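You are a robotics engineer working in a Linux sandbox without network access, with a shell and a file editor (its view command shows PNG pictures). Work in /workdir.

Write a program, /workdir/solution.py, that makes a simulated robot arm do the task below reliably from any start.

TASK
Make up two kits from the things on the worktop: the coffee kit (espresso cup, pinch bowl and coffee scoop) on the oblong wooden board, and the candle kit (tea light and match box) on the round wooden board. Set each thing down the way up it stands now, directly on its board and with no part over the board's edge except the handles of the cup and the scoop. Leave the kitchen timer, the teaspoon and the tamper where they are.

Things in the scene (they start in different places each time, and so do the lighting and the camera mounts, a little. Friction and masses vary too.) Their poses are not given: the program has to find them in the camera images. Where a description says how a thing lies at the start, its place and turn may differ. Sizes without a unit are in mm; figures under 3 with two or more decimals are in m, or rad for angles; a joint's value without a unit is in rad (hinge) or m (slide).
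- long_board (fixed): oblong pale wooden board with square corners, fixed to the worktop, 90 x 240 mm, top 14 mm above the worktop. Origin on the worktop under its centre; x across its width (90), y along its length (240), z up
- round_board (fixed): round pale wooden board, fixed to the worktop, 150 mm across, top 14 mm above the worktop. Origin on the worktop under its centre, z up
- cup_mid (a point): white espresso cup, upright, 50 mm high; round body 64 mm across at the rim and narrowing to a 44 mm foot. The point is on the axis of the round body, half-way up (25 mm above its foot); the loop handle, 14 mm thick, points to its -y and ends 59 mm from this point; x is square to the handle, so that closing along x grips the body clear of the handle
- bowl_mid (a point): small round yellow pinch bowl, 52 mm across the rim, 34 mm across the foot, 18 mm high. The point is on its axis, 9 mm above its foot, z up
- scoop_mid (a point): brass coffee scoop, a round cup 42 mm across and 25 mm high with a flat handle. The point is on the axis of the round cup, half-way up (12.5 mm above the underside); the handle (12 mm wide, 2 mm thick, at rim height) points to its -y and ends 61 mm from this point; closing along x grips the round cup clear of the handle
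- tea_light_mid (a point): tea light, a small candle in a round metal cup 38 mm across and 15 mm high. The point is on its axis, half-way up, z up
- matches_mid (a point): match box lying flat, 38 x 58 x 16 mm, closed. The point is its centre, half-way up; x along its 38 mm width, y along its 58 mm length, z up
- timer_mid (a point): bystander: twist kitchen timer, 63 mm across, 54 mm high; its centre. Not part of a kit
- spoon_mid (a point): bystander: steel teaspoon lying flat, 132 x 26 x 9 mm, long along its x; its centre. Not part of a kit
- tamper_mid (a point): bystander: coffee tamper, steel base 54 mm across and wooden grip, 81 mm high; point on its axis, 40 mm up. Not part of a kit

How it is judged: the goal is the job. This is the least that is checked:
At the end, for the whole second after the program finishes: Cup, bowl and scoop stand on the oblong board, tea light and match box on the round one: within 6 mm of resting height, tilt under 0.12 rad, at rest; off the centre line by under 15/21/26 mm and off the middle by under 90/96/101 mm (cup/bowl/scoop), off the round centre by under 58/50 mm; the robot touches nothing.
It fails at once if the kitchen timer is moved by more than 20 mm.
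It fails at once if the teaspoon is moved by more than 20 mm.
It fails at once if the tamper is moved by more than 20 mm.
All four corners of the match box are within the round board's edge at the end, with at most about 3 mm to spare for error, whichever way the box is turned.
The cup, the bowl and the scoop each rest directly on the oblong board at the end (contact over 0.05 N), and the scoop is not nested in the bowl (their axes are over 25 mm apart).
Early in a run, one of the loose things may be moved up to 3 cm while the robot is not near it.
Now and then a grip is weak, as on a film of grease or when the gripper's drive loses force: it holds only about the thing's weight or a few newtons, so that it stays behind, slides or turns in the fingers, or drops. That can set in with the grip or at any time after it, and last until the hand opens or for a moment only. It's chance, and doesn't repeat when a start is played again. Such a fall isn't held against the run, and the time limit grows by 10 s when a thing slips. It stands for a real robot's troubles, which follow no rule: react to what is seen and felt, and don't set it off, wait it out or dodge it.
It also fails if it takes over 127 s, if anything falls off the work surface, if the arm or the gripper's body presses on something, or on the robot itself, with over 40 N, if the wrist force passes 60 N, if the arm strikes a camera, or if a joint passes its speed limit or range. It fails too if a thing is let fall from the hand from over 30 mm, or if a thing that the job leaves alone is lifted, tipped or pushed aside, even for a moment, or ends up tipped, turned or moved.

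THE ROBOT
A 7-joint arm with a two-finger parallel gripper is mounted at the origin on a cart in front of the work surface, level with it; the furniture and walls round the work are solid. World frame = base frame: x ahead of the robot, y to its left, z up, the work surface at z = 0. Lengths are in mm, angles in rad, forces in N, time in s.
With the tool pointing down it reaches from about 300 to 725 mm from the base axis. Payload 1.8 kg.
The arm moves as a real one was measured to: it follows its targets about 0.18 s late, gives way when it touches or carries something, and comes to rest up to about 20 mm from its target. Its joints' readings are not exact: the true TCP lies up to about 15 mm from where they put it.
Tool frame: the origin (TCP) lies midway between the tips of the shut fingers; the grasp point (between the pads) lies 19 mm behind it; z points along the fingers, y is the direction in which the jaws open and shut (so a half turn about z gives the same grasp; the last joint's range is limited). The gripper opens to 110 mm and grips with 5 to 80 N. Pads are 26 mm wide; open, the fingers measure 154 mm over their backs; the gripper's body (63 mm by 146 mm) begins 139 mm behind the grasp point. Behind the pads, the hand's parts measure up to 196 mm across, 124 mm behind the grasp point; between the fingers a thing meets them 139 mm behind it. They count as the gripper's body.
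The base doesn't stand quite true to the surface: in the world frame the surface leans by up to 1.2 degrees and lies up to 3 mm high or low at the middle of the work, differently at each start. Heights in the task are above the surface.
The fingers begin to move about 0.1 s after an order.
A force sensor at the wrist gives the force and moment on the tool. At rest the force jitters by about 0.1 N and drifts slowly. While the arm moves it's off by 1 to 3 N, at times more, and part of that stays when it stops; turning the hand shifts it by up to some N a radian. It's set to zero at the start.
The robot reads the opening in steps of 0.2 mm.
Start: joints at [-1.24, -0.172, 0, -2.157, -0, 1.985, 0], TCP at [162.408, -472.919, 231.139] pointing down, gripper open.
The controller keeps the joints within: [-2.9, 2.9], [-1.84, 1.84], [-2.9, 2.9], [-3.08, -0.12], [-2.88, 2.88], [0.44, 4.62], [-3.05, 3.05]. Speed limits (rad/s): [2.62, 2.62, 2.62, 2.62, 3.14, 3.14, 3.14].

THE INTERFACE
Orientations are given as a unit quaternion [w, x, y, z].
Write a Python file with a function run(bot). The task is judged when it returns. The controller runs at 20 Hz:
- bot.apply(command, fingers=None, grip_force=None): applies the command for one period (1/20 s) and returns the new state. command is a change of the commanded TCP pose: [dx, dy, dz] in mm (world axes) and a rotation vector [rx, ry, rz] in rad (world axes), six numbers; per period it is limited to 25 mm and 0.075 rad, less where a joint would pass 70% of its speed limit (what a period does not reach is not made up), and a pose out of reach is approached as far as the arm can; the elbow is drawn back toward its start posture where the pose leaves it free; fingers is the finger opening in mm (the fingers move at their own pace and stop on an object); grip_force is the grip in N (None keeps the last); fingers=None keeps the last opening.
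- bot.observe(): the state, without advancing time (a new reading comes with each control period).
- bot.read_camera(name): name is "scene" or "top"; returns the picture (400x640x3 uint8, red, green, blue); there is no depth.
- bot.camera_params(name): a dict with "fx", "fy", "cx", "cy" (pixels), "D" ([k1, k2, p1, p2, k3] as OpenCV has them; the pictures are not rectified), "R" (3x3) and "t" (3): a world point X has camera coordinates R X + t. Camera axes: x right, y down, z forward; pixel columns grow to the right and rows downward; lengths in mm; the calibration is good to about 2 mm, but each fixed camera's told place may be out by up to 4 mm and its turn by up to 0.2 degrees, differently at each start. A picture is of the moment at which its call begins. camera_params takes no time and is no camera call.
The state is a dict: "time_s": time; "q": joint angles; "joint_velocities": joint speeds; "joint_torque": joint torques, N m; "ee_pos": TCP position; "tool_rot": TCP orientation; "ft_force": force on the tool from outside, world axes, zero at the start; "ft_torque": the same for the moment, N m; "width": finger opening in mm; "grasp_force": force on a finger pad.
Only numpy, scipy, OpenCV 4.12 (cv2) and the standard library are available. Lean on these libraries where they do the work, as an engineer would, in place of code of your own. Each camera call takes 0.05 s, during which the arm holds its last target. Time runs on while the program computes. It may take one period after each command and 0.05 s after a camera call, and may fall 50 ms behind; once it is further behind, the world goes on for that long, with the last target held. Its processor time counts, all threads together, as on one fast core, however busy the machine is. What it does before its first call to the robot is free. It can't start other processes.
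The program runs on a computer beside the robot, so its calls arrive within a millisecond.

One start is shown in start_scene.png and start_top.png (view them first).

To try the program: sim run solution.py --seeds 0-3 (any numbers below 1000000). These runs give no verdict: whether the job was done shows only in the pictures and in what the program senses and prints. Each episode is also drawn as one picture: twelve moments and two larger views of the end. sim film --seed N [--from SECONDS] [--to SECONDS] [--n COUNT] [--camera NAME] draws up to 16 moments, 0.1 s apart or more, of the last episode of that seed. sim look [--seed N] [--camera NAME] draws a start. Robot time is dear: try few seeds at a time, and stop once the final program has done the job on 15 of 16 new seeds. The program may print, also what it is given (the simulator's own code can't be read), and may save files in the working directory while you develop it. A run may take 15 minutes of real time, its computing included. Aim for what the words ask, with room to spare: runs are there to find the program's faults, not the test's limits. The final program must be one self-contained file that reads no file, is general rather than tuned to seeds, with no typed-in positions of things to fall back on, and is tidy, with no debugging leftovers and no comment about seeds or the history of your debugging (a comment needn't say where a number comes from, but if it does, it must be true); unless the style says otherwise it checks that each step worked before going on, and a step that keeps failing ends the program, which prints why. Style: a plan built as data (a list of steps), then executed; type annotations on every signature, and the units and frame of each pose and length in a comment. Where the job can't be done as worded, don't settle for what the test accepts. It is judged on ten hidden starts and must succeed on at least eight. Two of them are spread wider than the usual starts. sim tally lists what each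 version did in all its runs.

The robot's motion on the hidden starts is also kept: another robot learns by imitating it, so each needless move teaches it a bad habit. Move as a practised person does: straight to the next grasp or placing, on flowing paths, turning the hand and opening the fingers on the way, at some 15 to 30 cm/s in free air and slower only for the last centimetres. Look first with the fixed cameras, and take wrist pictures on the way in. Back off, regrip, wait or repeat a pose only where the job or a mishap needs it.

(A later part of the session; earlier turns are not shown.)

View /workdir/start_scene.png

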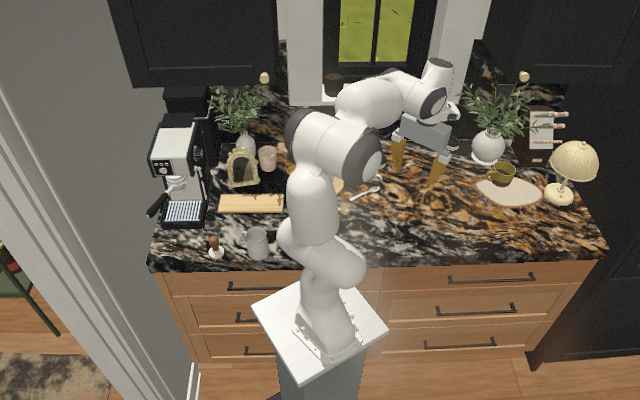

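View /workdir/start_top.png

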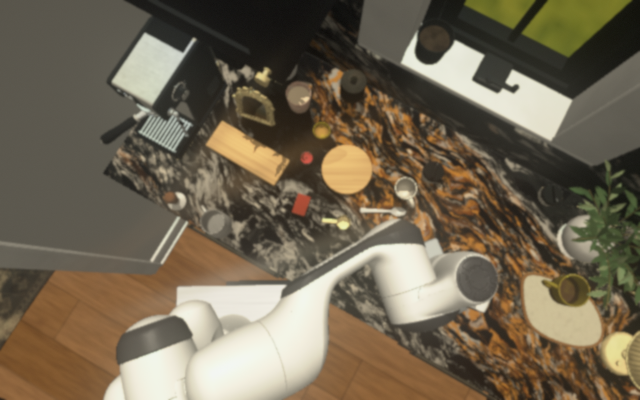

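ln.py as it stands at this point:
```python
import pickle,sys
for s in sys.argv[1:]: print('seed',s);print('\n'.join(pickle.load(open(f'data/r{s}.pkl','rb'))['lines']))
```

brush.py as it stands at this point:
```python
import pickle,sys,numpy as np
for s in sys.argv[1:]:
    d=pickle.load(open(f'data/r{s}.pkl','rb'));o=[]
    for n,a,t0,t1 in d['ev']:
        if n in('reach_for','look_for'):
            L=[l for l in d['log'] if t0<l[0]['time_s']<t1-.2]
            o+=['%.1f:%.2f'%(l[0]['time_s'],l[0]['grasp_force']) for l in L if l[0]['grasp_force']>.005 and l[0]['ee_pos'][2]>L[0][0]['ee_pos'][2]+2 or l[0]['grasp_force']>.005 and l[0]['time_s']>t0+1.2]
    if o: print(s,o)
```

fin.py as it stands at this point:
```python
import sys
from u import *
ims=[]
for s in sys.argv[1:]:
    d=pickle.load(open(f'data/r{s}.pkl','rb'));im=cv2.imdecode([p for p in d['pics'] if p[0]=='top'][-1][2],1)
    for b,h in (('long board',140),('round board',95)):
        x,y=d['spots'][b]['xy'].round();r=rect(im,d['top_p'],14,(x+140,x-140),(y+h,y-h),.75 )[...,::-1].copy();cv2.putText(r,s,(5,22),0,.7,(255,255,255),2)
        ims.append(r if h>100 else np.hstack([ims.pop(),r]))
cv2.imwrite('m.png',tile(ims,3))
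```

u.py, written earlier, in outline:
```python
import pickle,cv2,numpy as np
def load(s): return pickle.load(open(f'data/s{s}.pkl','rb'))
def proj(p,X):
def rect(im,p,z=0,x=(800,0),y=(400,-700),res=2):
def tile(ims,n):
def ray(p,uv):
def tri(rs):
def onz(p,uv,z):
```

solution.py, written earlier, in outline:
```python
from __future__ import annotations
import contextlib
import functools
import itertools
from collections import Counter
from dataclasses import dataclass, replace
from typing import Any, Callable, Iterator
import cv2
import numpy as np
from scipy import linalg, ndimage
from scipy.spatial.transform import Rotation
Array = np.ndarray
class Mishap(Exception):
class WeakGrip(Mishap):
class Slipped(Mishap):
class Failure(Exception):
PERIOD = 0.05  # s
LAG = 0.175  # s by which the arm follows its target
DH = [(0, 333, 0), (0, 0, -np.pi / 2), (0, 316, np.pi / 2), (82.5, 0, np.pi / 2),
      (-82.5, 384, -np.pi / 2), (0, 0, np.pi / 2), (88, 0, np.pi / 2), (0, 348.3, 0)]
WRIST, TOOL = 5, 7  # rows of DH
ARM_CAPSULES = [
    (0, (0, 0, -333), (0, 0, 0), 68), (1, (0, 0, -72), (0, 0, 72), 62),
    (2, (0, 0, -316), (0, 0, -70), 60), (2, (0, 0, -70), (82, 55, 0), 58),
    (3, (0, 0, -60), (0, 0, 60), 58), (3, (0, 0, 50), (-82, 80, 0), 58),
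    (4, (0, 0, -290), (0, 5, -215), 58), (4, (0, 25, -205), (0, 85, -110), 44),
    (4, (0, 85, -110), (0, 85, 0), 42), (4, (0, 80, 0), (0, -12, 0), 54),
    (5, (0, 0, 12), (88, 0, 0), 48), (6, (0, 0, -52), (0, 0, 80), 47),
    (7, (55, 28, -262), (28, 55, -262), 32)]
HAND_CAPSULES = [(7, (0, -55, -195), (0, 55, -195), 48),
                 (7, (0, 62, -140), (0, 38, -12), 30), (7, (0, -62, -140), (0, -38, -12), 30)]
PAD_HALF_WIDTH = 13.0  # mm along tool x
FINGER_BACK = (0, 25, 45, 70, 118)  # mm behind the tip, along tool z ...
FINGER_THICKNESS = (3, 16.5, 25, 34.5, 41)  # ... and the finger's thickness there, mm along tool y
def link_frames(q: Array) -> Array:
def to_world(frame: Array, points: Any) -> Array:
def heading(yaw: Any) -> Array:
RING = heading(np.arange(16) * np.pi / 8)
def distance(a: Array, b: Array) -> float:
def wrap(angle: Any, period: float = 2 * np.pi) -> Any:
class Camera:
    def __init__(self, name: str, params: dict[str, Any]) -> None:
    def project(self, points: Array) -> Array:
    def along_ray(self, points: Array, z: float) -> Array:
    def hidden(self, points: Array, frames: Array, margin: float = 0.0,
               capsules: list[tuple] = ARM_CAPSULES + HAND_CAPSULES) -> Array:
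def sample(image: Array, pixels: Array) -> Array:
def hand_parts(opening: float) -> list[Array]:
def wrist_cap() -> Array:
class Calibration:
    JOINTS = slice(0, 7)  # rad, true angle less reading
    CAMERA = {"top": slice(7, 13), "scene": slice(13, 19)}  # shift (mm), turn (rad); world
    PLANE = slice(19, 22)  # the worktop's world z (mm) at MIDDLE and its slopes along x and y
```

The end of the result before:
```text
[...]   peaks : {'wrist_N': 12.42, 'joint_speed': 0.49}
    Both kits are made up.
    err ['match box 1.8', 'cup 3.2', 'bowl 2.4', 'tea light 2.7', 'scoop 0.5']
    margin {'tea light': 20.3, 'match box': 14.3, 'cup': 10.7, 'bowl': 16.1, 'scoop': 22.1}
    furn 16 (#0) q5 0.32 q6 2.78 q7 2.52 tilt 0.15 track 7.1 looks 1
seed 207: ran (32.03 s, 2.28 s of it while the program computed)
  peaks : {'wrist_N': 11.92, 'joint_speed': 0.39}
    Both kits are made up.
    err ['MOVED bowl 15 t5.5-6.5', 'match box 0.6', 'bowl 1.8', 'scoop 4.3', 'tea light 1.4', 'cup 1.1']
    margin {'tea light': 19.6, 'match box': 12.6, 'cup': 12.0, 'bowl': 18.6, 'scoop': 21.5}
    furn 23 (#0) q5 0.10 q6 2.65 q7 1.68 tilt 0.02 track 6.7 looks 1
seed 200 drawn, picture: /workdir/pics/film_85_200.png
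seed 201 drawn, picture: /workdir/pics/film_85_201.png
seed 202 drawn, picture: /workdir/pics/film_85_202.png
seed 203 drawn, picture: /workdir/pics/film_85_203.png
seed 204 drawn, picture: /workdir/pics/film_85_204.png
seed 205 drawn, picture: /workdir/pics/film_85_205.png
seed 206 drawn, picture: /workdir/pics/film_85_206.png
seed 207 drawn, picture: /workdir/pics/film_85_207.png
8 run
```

```bash
cd /workdir && python3 ln.py 205 | sed -n 1,30p; python3 brush.py 200 201 202 203 204 205 206 207; python3 fin.py 200 201 202 203 204 205 206 207
```

View /workdir/m.png

View /workdir/pics/film_85_204.png

```text
seed 205
  0.2    see round board top [457.27 -56.39] yaw 0.00 sc 0.98 base 0 
  0.3    see long board top [ 501.01 -468.57] yaw 0.78 sc 0.85 base 0 
  0.4    see match box top [ 431.91 -216.29] yaw 2.50 sc 0.89 base 0 
  0.4    see cup top [ 463.02 -277.31] yaw 5.80 sc 0.72 base 0 
  0.5    see bowl top [ 336.15 -290.08] yaw 0.00 sc 0.73 base 0 
  0.5    see scoop top [ 428.31 -386.92] yaw 3.61 sc 0.88 base 0 
  0.5    see timer top [ 567.6  -571.16] yaw 0.00 sc 0.59 base 0 
  0.5    see tamper top [417.32 139.84] yaw 0.00 sc 0.80 base 0 
  0.7    see teaspoon scene [ 205.2  -359.14] yaw 1.33 sc 0.62 base 0 
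  0.8 make_plan  [ 164.14 -466.52  226.22   -1.21    0.02  110.52] F [0. 0. 0.] gf 0.0 
  2.8    see tea light top [ 336.48 -376.  ] yaw 0.00 sc 0.84 base 0 
  3.6 reach_for match box [ 432.85 -217.82    0.13   -0.64    0.     68.04] F [-1.43 -0.96  4.62] gf 2.5 ahead 0.0 below 1.5
  4.0 grip match box [ 434.34 -216.81    1.33   -0.64   -0.     38.34] F [ 0.34 -0.09  0.61] gf 14.8 ahead -2.3 below 1.3
  4.4    see bowl top [ 336.65 -290.08] yaw 0.00 sc 0.80 base 0 ('d', array([0.5, 0. ]), 'dyaw 0.00 last -inf')
  5.7 carry match box [459.   -84.75  15.35  -0.66   0.    38.16] F [-1.27 -0.32  6.15] gf 14.6 
  6.1    see teaspoon top [ 205.44 -367.12] yaw 1.29 sc 0.79 base 0 ('d', array([ 0.24, -7.99]), 'dyaw -0.04 last -inf')
  6.1 let_go_of match box [459.79 -85.19  15.43  -0.66  -0.    52.74] F [-0.04 -0.7   0.4 ] gf 0.0 
  6.2 make_plan  [459.79 -85.19  15.43  -0.66  -0.    52.74] F [-0.04 -0.7   0.4 ] gf 0.0 
  8.6 reach_for cup [ 462.39 -277.07   21.73   -0.49    0.     93.96] F [ 0.07 -0.    0.2 ] gf 0.0 ahead 0.0 below 22.0
  9.0 grip cup [ 462.39 -277.06   21.72   -0.49    0.     58.86] F [0.07 0.12 0.42] gf 15.0 ahead 0.6 below 21.7
 10.8 carry cup [ 549.59 -420.7    35.82   -0.41    0.     58.86] F [-1.61  1.64  6.92] gf 14.9 
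 11.2 let_go_of cup [ 550.64 -421.51   36.09   -0.41    0.     80.28] F [-0.47  0.31  1.77] gf 0.0 
 12.6    see match box top [439.06 -67.2 ] yaw 2.33 sc 0.76 base 14 ('d', array([-18.15,  16.15]), 'dyaw -0.16 last -inf')
 13.5 reach_for scoop [ 428.07 -384.89   -0.34    0.49   -0.     72.  ] F [-3.7   3.29 11.78] gf 6.5 ahead 0.0 below 1.5
 13.9 grip scoop [ 428.94 -386.24    0.84    0.49   -0.     38.16] F [-0.15 -0.33 -0.11] gf 15.0 ahead -0.6 below 0.8
 15.5 carry scoop [ 446.07 -521.27   14.81    0.58    0.     38.16] F [-1.33  1.5   2.85] gf 15.0 
 15.8 let_go_of scoop [ 446.86 -522.15   14.93    0.58    0.     58.5 ] F [-0.44  0.93  0.31] gf 0.0 
 15.8 make_plan  [ 446.86 -522.15   14.93    0.58    0.     58.5 ] F [-0.44  0.93  0.31] gf 0.0 
 18.1 reach_for tea light [ 335.34 -375.93   -0.24    0.58    0.     68.04] F [-0.6   0.9   8.58] gf 5.1 ahead 0.0 below 1.5
```

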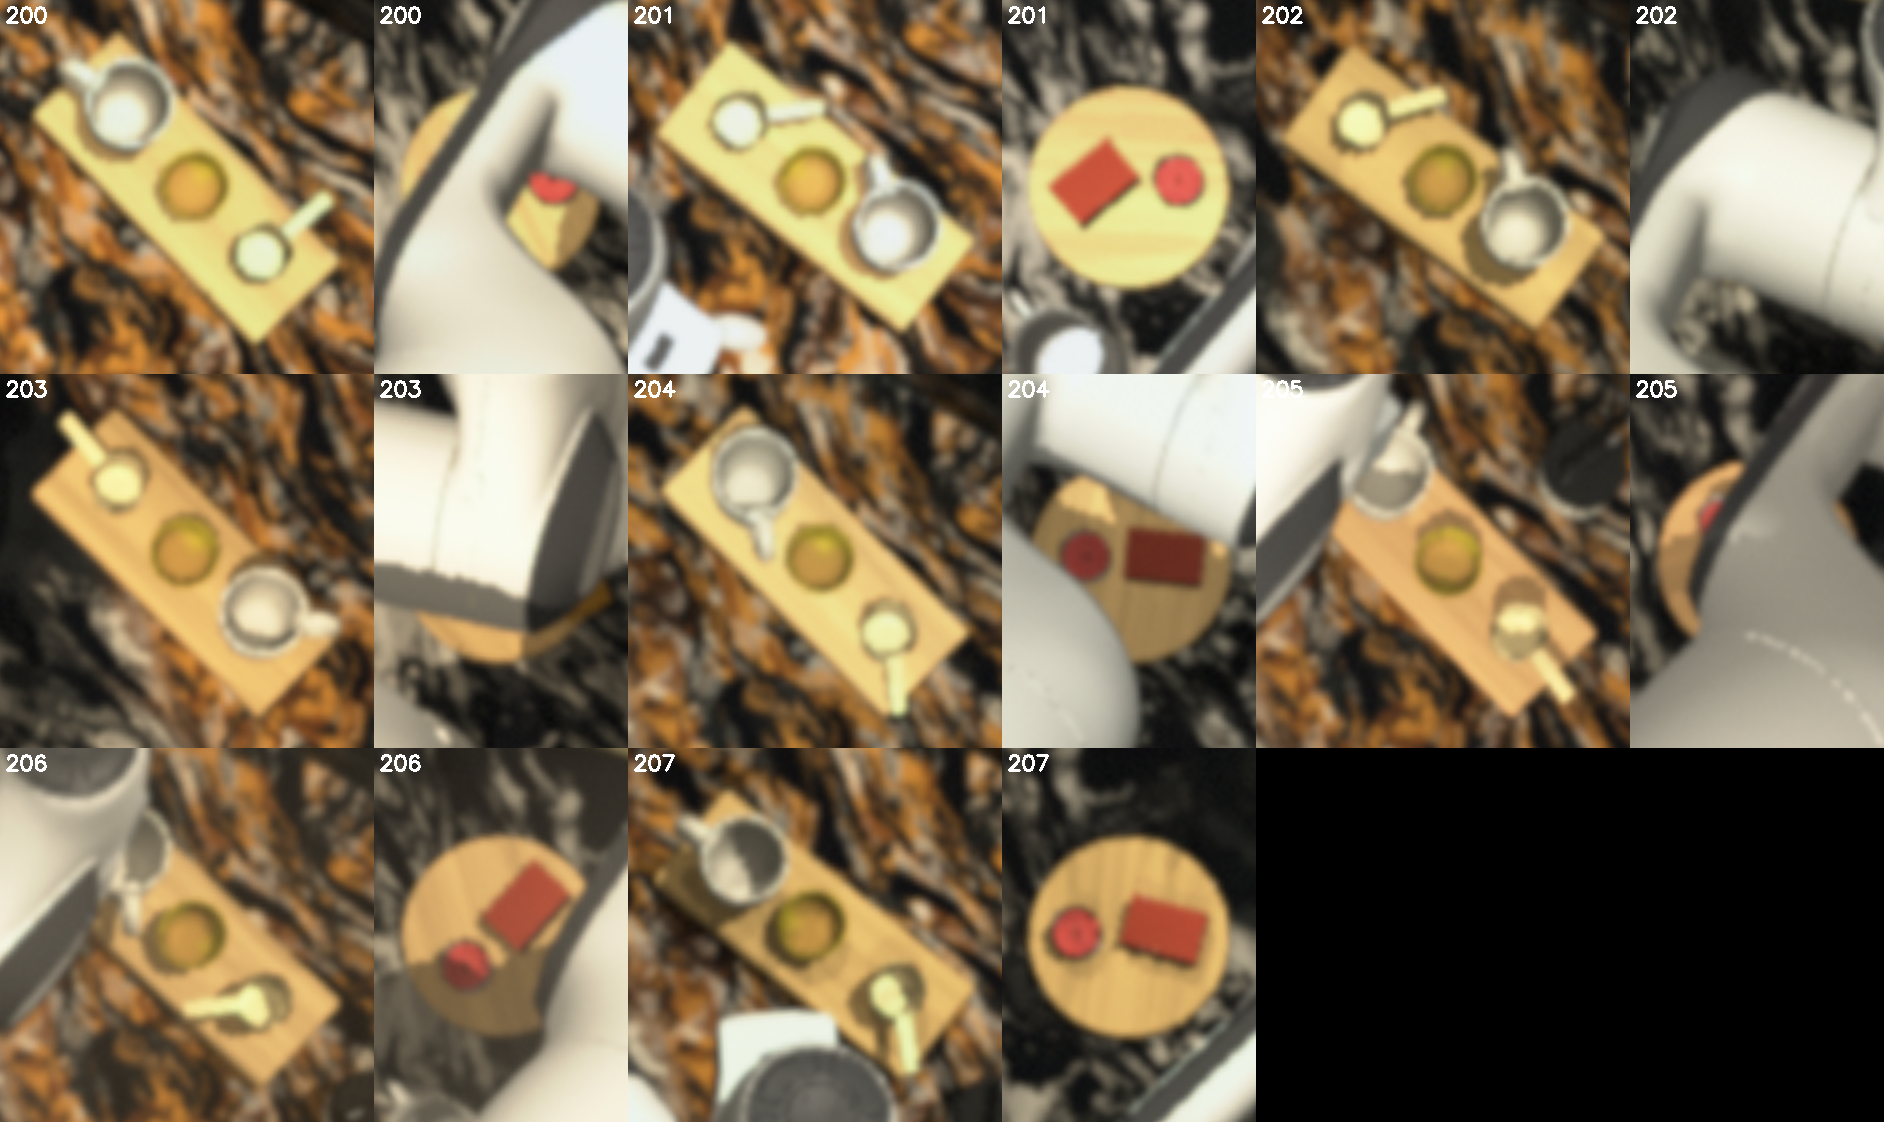

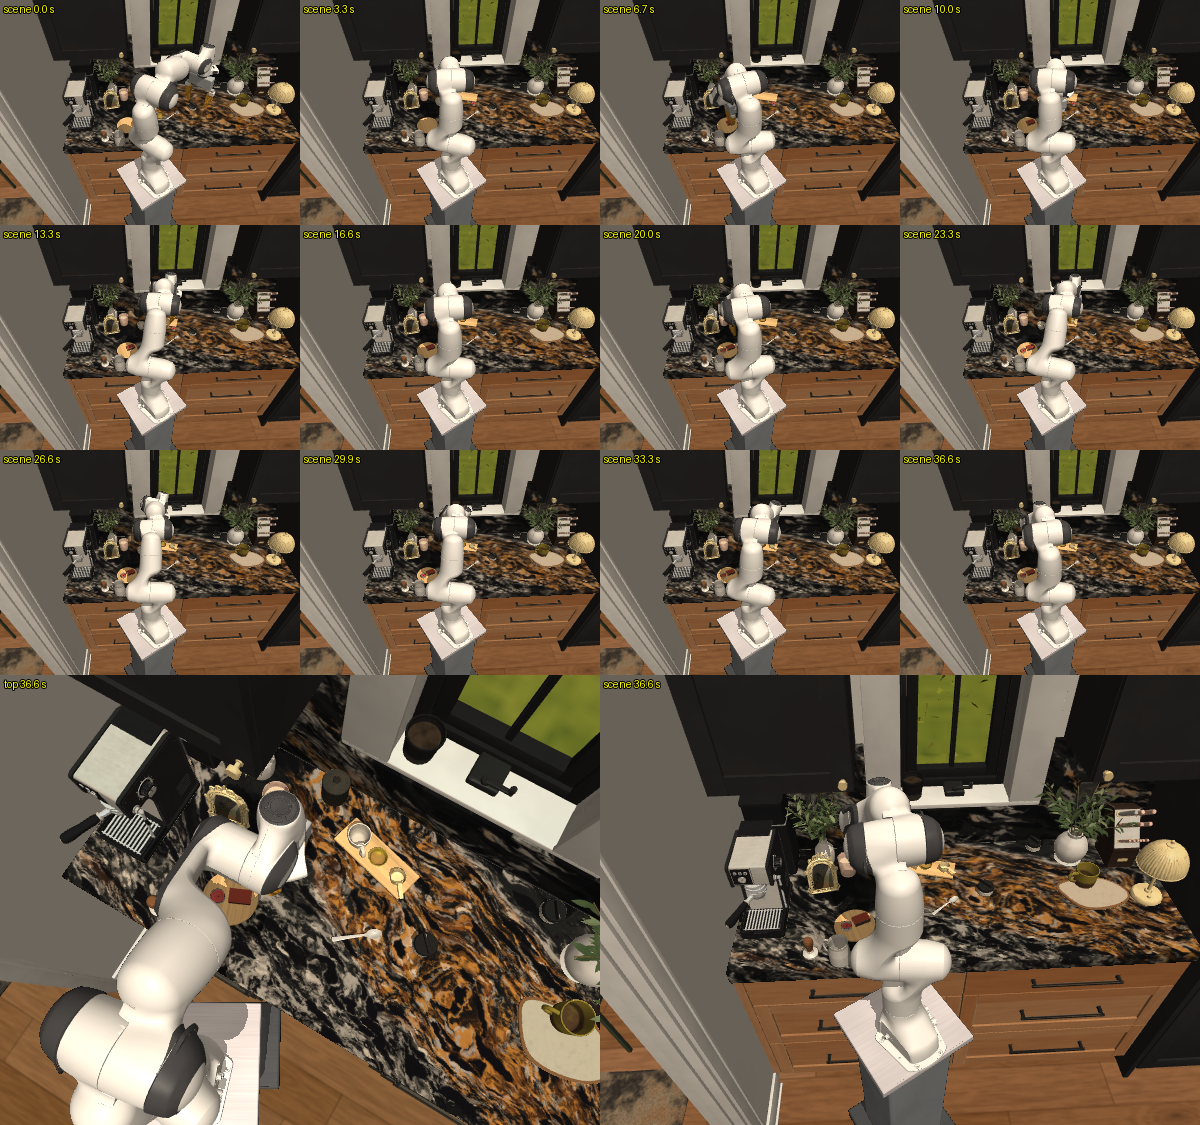

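```bash
cd /workdir && python3 - <<'E'
from u import *
import solution as S
np.set_printoptions(suppress=True,precision=2,linewidth=200)
d=pickle.load(open('data/r205.pkl','rb'))
for l in d['log']:
    s=l[0]
    if 3.3<s['time_s']<7.3: print('%.2f'%s['time_s'],s['ee_pos'],'w %.1f gf %.1f'%(s['width'],s['grasp_force']),s['ft_force'],s['ft_torque'])
cams={'top':S.Camera('top',d['top_p']),'scene':S.Camera('scene',d['scene_p'])}
ims=[]
for n,st,im,sp,h in d['pics']:
    t=st['time_s']
    if t>14: continue
    p0=[431.9,-216.3,14] if t<3.5 else [457.2,-83.4,28]
    im=cv2.imdecode(im,1)[...,::-1]
    c=cams[n].project(np.array(p0)).round().astype(int)
    cr=cv2.resize(im[c[1]-30:c[1]+31,c[0]-30:c[0]+31],(305,305),interpolation=cv2.INTER_CUBIC).copy()
    cv2.drawMarker(cr,(152,152),(0,255,0),0,8);cv2.putText(cr,'%s %.1f'%(n,t),(3,15),0,.5,(0,255,0));ims.append(cr)
ims=(ims+[np.zeros_like(cr)]*24)[:24]
cv2.imwrite('m.png',np.vstack([np.hstack(ims[k:k+6]) for k in range(0,24,6)]))
E
```

View /workdir/m.png

```text
3.35 [ 439.84 -220.26   13.14] w 68.0 gf 0.0 [ 0.26  1.04 -0.04] [ 0.12 -0.01 -0.01]
3.40 [ 439.58 -221.2    11.08] w 68.0 gf 0.0 [0.3  0.17 0.24] [ 0.09  0.01 -0.01]
3.45 [ 439.24 -222.11    9.35] w 68.0 gf 0.0 [-0.07  0.25  0.18] [ 0.07  0.02 -0.01]
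3.50 [ 438.92 -222.7     7.86] w 68.0 gf 0.0 [-0.06 -0.02 -0.07] [ 0.06  0.03 -0.01]
3.55 [ 438.76 -222.89    6.56] w 68.0 gf 0.0 [-0.12 -0.43  0.58] [ 0.06  0.03 -0.01]
3.60 [ 438.75 -222.66    5.44] w 68.0 gf 0.0 [-0.12  0.05  0.43] [ 0.06  0.03 -0.01]
3.65 [ 438.97 -222.35    4.59] w 68.0 gf 2.5 [-1.35 -0.57  4.75] [-0.2   0.53  0.  ]
3.70 [ 438.98 -222.47    4.49] w 68.0 gf 2.9 [-1.18  0.24  6.69] [0.25 0.58 0.03]
3.75 [ 439.02 -222.45    4.48] w 68.0 gf 3.4 [-1.59  0.13  6.82] [0.18 0.61 0.01]
3.80 [ 439.55 -222.22    5.02] w 63.2 gf 0.6 [0.15 1.05 1.87] [ 0.34 -0.14 -0.  ]
3.85 [ 440.28 -221.67    5.62] w 57.1 gf 0.0 [-0.2   0.68  0.54] [ 0.12 -0.   -0.01]
3.90 [ 440.66 -221.26    5.89] w 50.8 gf 0.0 [0.09 0.22 0.1 ] [ 0.13  0.01 -0.  ]
3.95 [ 440.78 -221.01    5.91] w 44.3 gf 0.0 [ 0.2   0.4  -0.02] [ 0.13 -0.01  0.  ]
4.00 [ 440.61 -220.98    5.78] w 38.3 gf 15.3 [-0.03  0.45  1.76] [ 0.26 -0.   -0.01]
4.05 [ 440.5  -221.29    5.84] w 38.3 gf 14.8 [0.42 0.3  0.74] [ 0.16  0.   -0.01]
4.10 [ 440.29 -221.65    5.81] w 38.3 gf 14.7 [0.3  0.03 1.23] [ 0.17 -0.01 -0.01]
4.15 [ 440.1  -222.06    5.82] w 38.3 gf 14.8 [-0.08  0.07  0.76] [ 0.15 -0.01 -0.01]
4.20 [ 439.89 -222.36    5.85] w 38.3 gf 14.8 [ 0.23 -0.04  0.08] [ 0.09 -0.   -0.  ]
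4.30 [ 438.81 -222.02    6.35] w 38.3 gf 14.8 [-0.18  0.47 -0.34] [0.08 0.02 0.  ]
4.35 [ 438.09 -221.53    7.24] w 38.3 gf 14.8 [ 0.15  0.26 -0.66] [ 0.05  0.   -0.  ]
4.40 [ 437.43 -220.78    8.78] w 38.3 gf 14.8 [ 0.3  -0.38 -0.55] [ 0.05  0.04 -0.01]
4.45 [ 437.31 -219.79   11.24] w 38.3 gf 14.8 [-0.07  0.43 -0.61] [0.01 0.03 0.  ]
4.50 [ 437.75 -218.28   14.48] w 38.3 gf 14.8 [-0.75 -0.16 -1.46] [-0.04  0.03 -0.  ]
4.55 [ 438.63 -215.8    18.31] w 38.3 gf 14.8 [-0.98 -0.6  -0.87] [-0.06  0.02  0.  ]
4.60 [ 439.74 -212.01   22.23] w 38.3 gf 14.8 [-0.08 -0.65  0.42] [-0.05  0.01  0.  ]
4.65 [ 440.89 -206.95   25.93] w 38.3 gf 14.8 [ 0.81 -0.62  0.08] [-0.04  0.01 -0.  ]
4.70 [ 441.96 -200.71   29.13] w 38.3 gf 14.8 [0.35 0.25 0.27] [-0.03  0.01 -0.  ]
4.80 [ 444.59 -184.36   33.77] w 38.3 gf 14.8 [ 0.84 -0.91  0.79] [ 0.02  0.02 -0.01]
4.85 [ 446.3  -174.78   35.31] w 38.3 gf 14.8 [-0.67 -0.52  0.7 ] [ 0.07  0.04 -0.  ]
4.90 [ 448.38 -165.03   36.46] w 38.3 gf 14.8 [-0.3  -1.5  -0.11] [ 0.01  0.03 -0.  ]
4.95 [ 450.67 -154.6    37.21] w 38.3 gf 14.8 [ 0.06 -0.23 -0.08] [ 0.04  0.02 -0.01]
5.00 [ 452.97 -143.65   37.5 ] w 38.3 gf 14.8 [-0.96 -0.58  0.2 ] [ 0.07 -0.   -0.  ]
5.05 [ 455.11 -132.6    37.25] w 38.3 gf 14.8 [0.74 0.19 0.98] [ 0.13 -0.02 -0.01]
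5.10 [ 456.93 -121.93   36.57] w 38.3 gf 14.8 [ 0.55  1.12 -0.71] [ 0.19 -0.03 -0.  ]
5.15 [ 458.24 -112.3    35.75] w 38.3 gf 14.8 [0.51 2.48 0.26] [ 0.24  0.01 -0.  ]
5.20 [ 459.74 -104.22   34.77] w 38.3 gf 14.7 [0.53 3.16 0.5 ] [ 0.26  0.01 -0.  ]
5.25 [461.36 -97.83  33.45] w 38.3 gf 14.8 [0.52 1.82 0.76] [ 0.24 -0.03  0.  ]
5.30 [462.79 -93.06  31.79] w 38.3 gf 14.8 [ 1.11  1.54 -0.31] [ 0.22 -0.05 -0.01]
5.35 [463.77 -89.74  29.92] w 38.3 gf 14.8 [0.66 1.16 0.19] [ 0.19 -0.04 -0.02]
5.40 [464.29 -87.56  27.92] w 38.3 gf 14.8 [ 0.57  1.49 -0.11] [ 0.17 -0.02 -0.01]
5.45 [464.58 -86.28  26.03] w 38.3 gf 14.8 [ 0.34  1.03 -0.03] [ 0.17 -0.02 -0.01]
5.50 [464.85 -85.84  24.36] w 38.3 gf 14.8 [0.19 0.79 0.56] [ 0.15 -0.02 -0.  ]
5.55 [465.04 -86.07  22.84] w 38.3 gf 14.8 [0.2 0.4 0.2] [ 0.13 -0.02 -0.  ]
5.60 [465.3  -86.78  21.52] w 38.3 gf 14.8 [0.39 0.2  0.25] [ 0.11 -0.02 -0.01]
5.65 [465.43 -87.71  20.21] w 38.3 gf 14.7 [ 1.02  0.05 -0.1 ] [ 0.08 -0.01 -0.02]
5.70 [466.02 -88.43  19.87] w 38.2 gf 14.6 [-0.79  0.39  6.29] [ 0.27  0.33 -0.01]
5.75 [466.65 -88.88  19.97] w 38.2 gf 14.7 [-0.1   0.26  3.86] [ 0.19  0.21 -0.01]
5.80 [466.85 -88.92  19.97] w 38.2 gf 14.7 [-0.42 -0.5   3.74] [-0.11  0.2  -0.  ]
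5.85 [466.87 -88.94  20.01] w 46.8 gf 0.0 [-0.02  0.01 -0.17] [0.11 0.08 0.  ]
5.90 [466.83 -89.01  19.97] w 52.7 gf 0.0 [0.44 0.01 0.54] [ 0.09 -0.03  0.  ]
6.27 [466.71 -89.58  19.93] w 56.0 gf 0.0 [0.37 0.13 0.35] [ 0.09  0.01 -0.01]
6.32 [466.69 -89.54  19.92] w 56.0 gf 0.0 [0.21 0.08 0.12] [ 0.1   0.02 -0.  ]
6.37 [466.65 -89.53  19.92] w 56.0 gf 0.0 [0.19 0.11 0.26] [ 0.09 -0.02 -0.01]
6.47 [465.28 -89.38  20.65] w 56.0 gf 0.0 [-0.13  0.32 -0.51] [ 0.09  0.01 -0.01]
6.52 [464.53 -89.27  21.79] w 56.0 gf 0.0 [-0.19 -0.3  -0.65] [ 0.09 -0.   -0.01]
6.57 [463.86 -89.12  23.65] w 56.0 gf 0.0 [-0.5   0.13 -0.5 ] [0.11 0.03 0.  ]
6.62 [463.62 -89.22  26.46] w 56.2 gf 0.0 [-0.01  0.44 -0.36] [ 0.13  0.01 -0.  ]
6.67 [463.61 -89.8   30.13] w 56.2 gf 0.0 [ 0.07  1.5  -0.66] [ 0.15 -0.03 -0.  ]
6.72 [463.53 -91.27  34.52] w 56.5 gf 0.0 [ 0.71  1.2  -0.74] [ 0.2  -0.03 -0.  ]
6.77 [463.13 -93.77  39.25] w 57.1 gf 0.0 [ 0.97  0.65 -1.32] [ 0.2  -0.03 -0.01]
6.82 [462.33 -97.4   44.05] w 57.8 gf 0.0 [ 1.03  0.82 -0.42] [ 0.2  -0.05 -0.01]
6.87 [ 460.82 -101.94   48.44] w 58.9 gf 0.0 [0.68 1.39 0.93] [ 0.18 -0.06 -0.01]
6.92 [ 458.51 -107.35   52.22] w 60.3 gf 0.0 [-0.47  0.78  0.4 ] [ 0.17 -0.06 -0.01]
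7.02 [ 451.32 -120.81   57.58] w 65.0 gf 0.0 [-0.36  0.13  0.18] [ 0.14  0.01 -0.  ]
7.07 [ 447.26 -128.69   59.5 ] w 66.1 gf 0.0 [-0.68  0.38  0.22] [ 0.13  0.04 -0.01]
7.12 [ 443.36 -137.13   61.11] w 71.1 gf 0.0 [-0.14 -0.13  0.7 ] [0.19 0.06 0.  ]
7.17 [ 439.84 -146.51   62.54] w 75.8 gf 0.0 [-0.52 -0.45  0.01] [ 0.16  0.05 -0.  ]
7.22 [ 436.83 -156.69   63.78] w 80.3 gf 0.0 [-2.19  1.63 -0.5 ] [ 0.16  0.07 -0.01]
7.27 [ 434.85 -167.59   65.2 ] w 84.2 gf 0.0 [-2.48  1.27 -0.8 ] [ 0.15  0.15 -0.  ]
```

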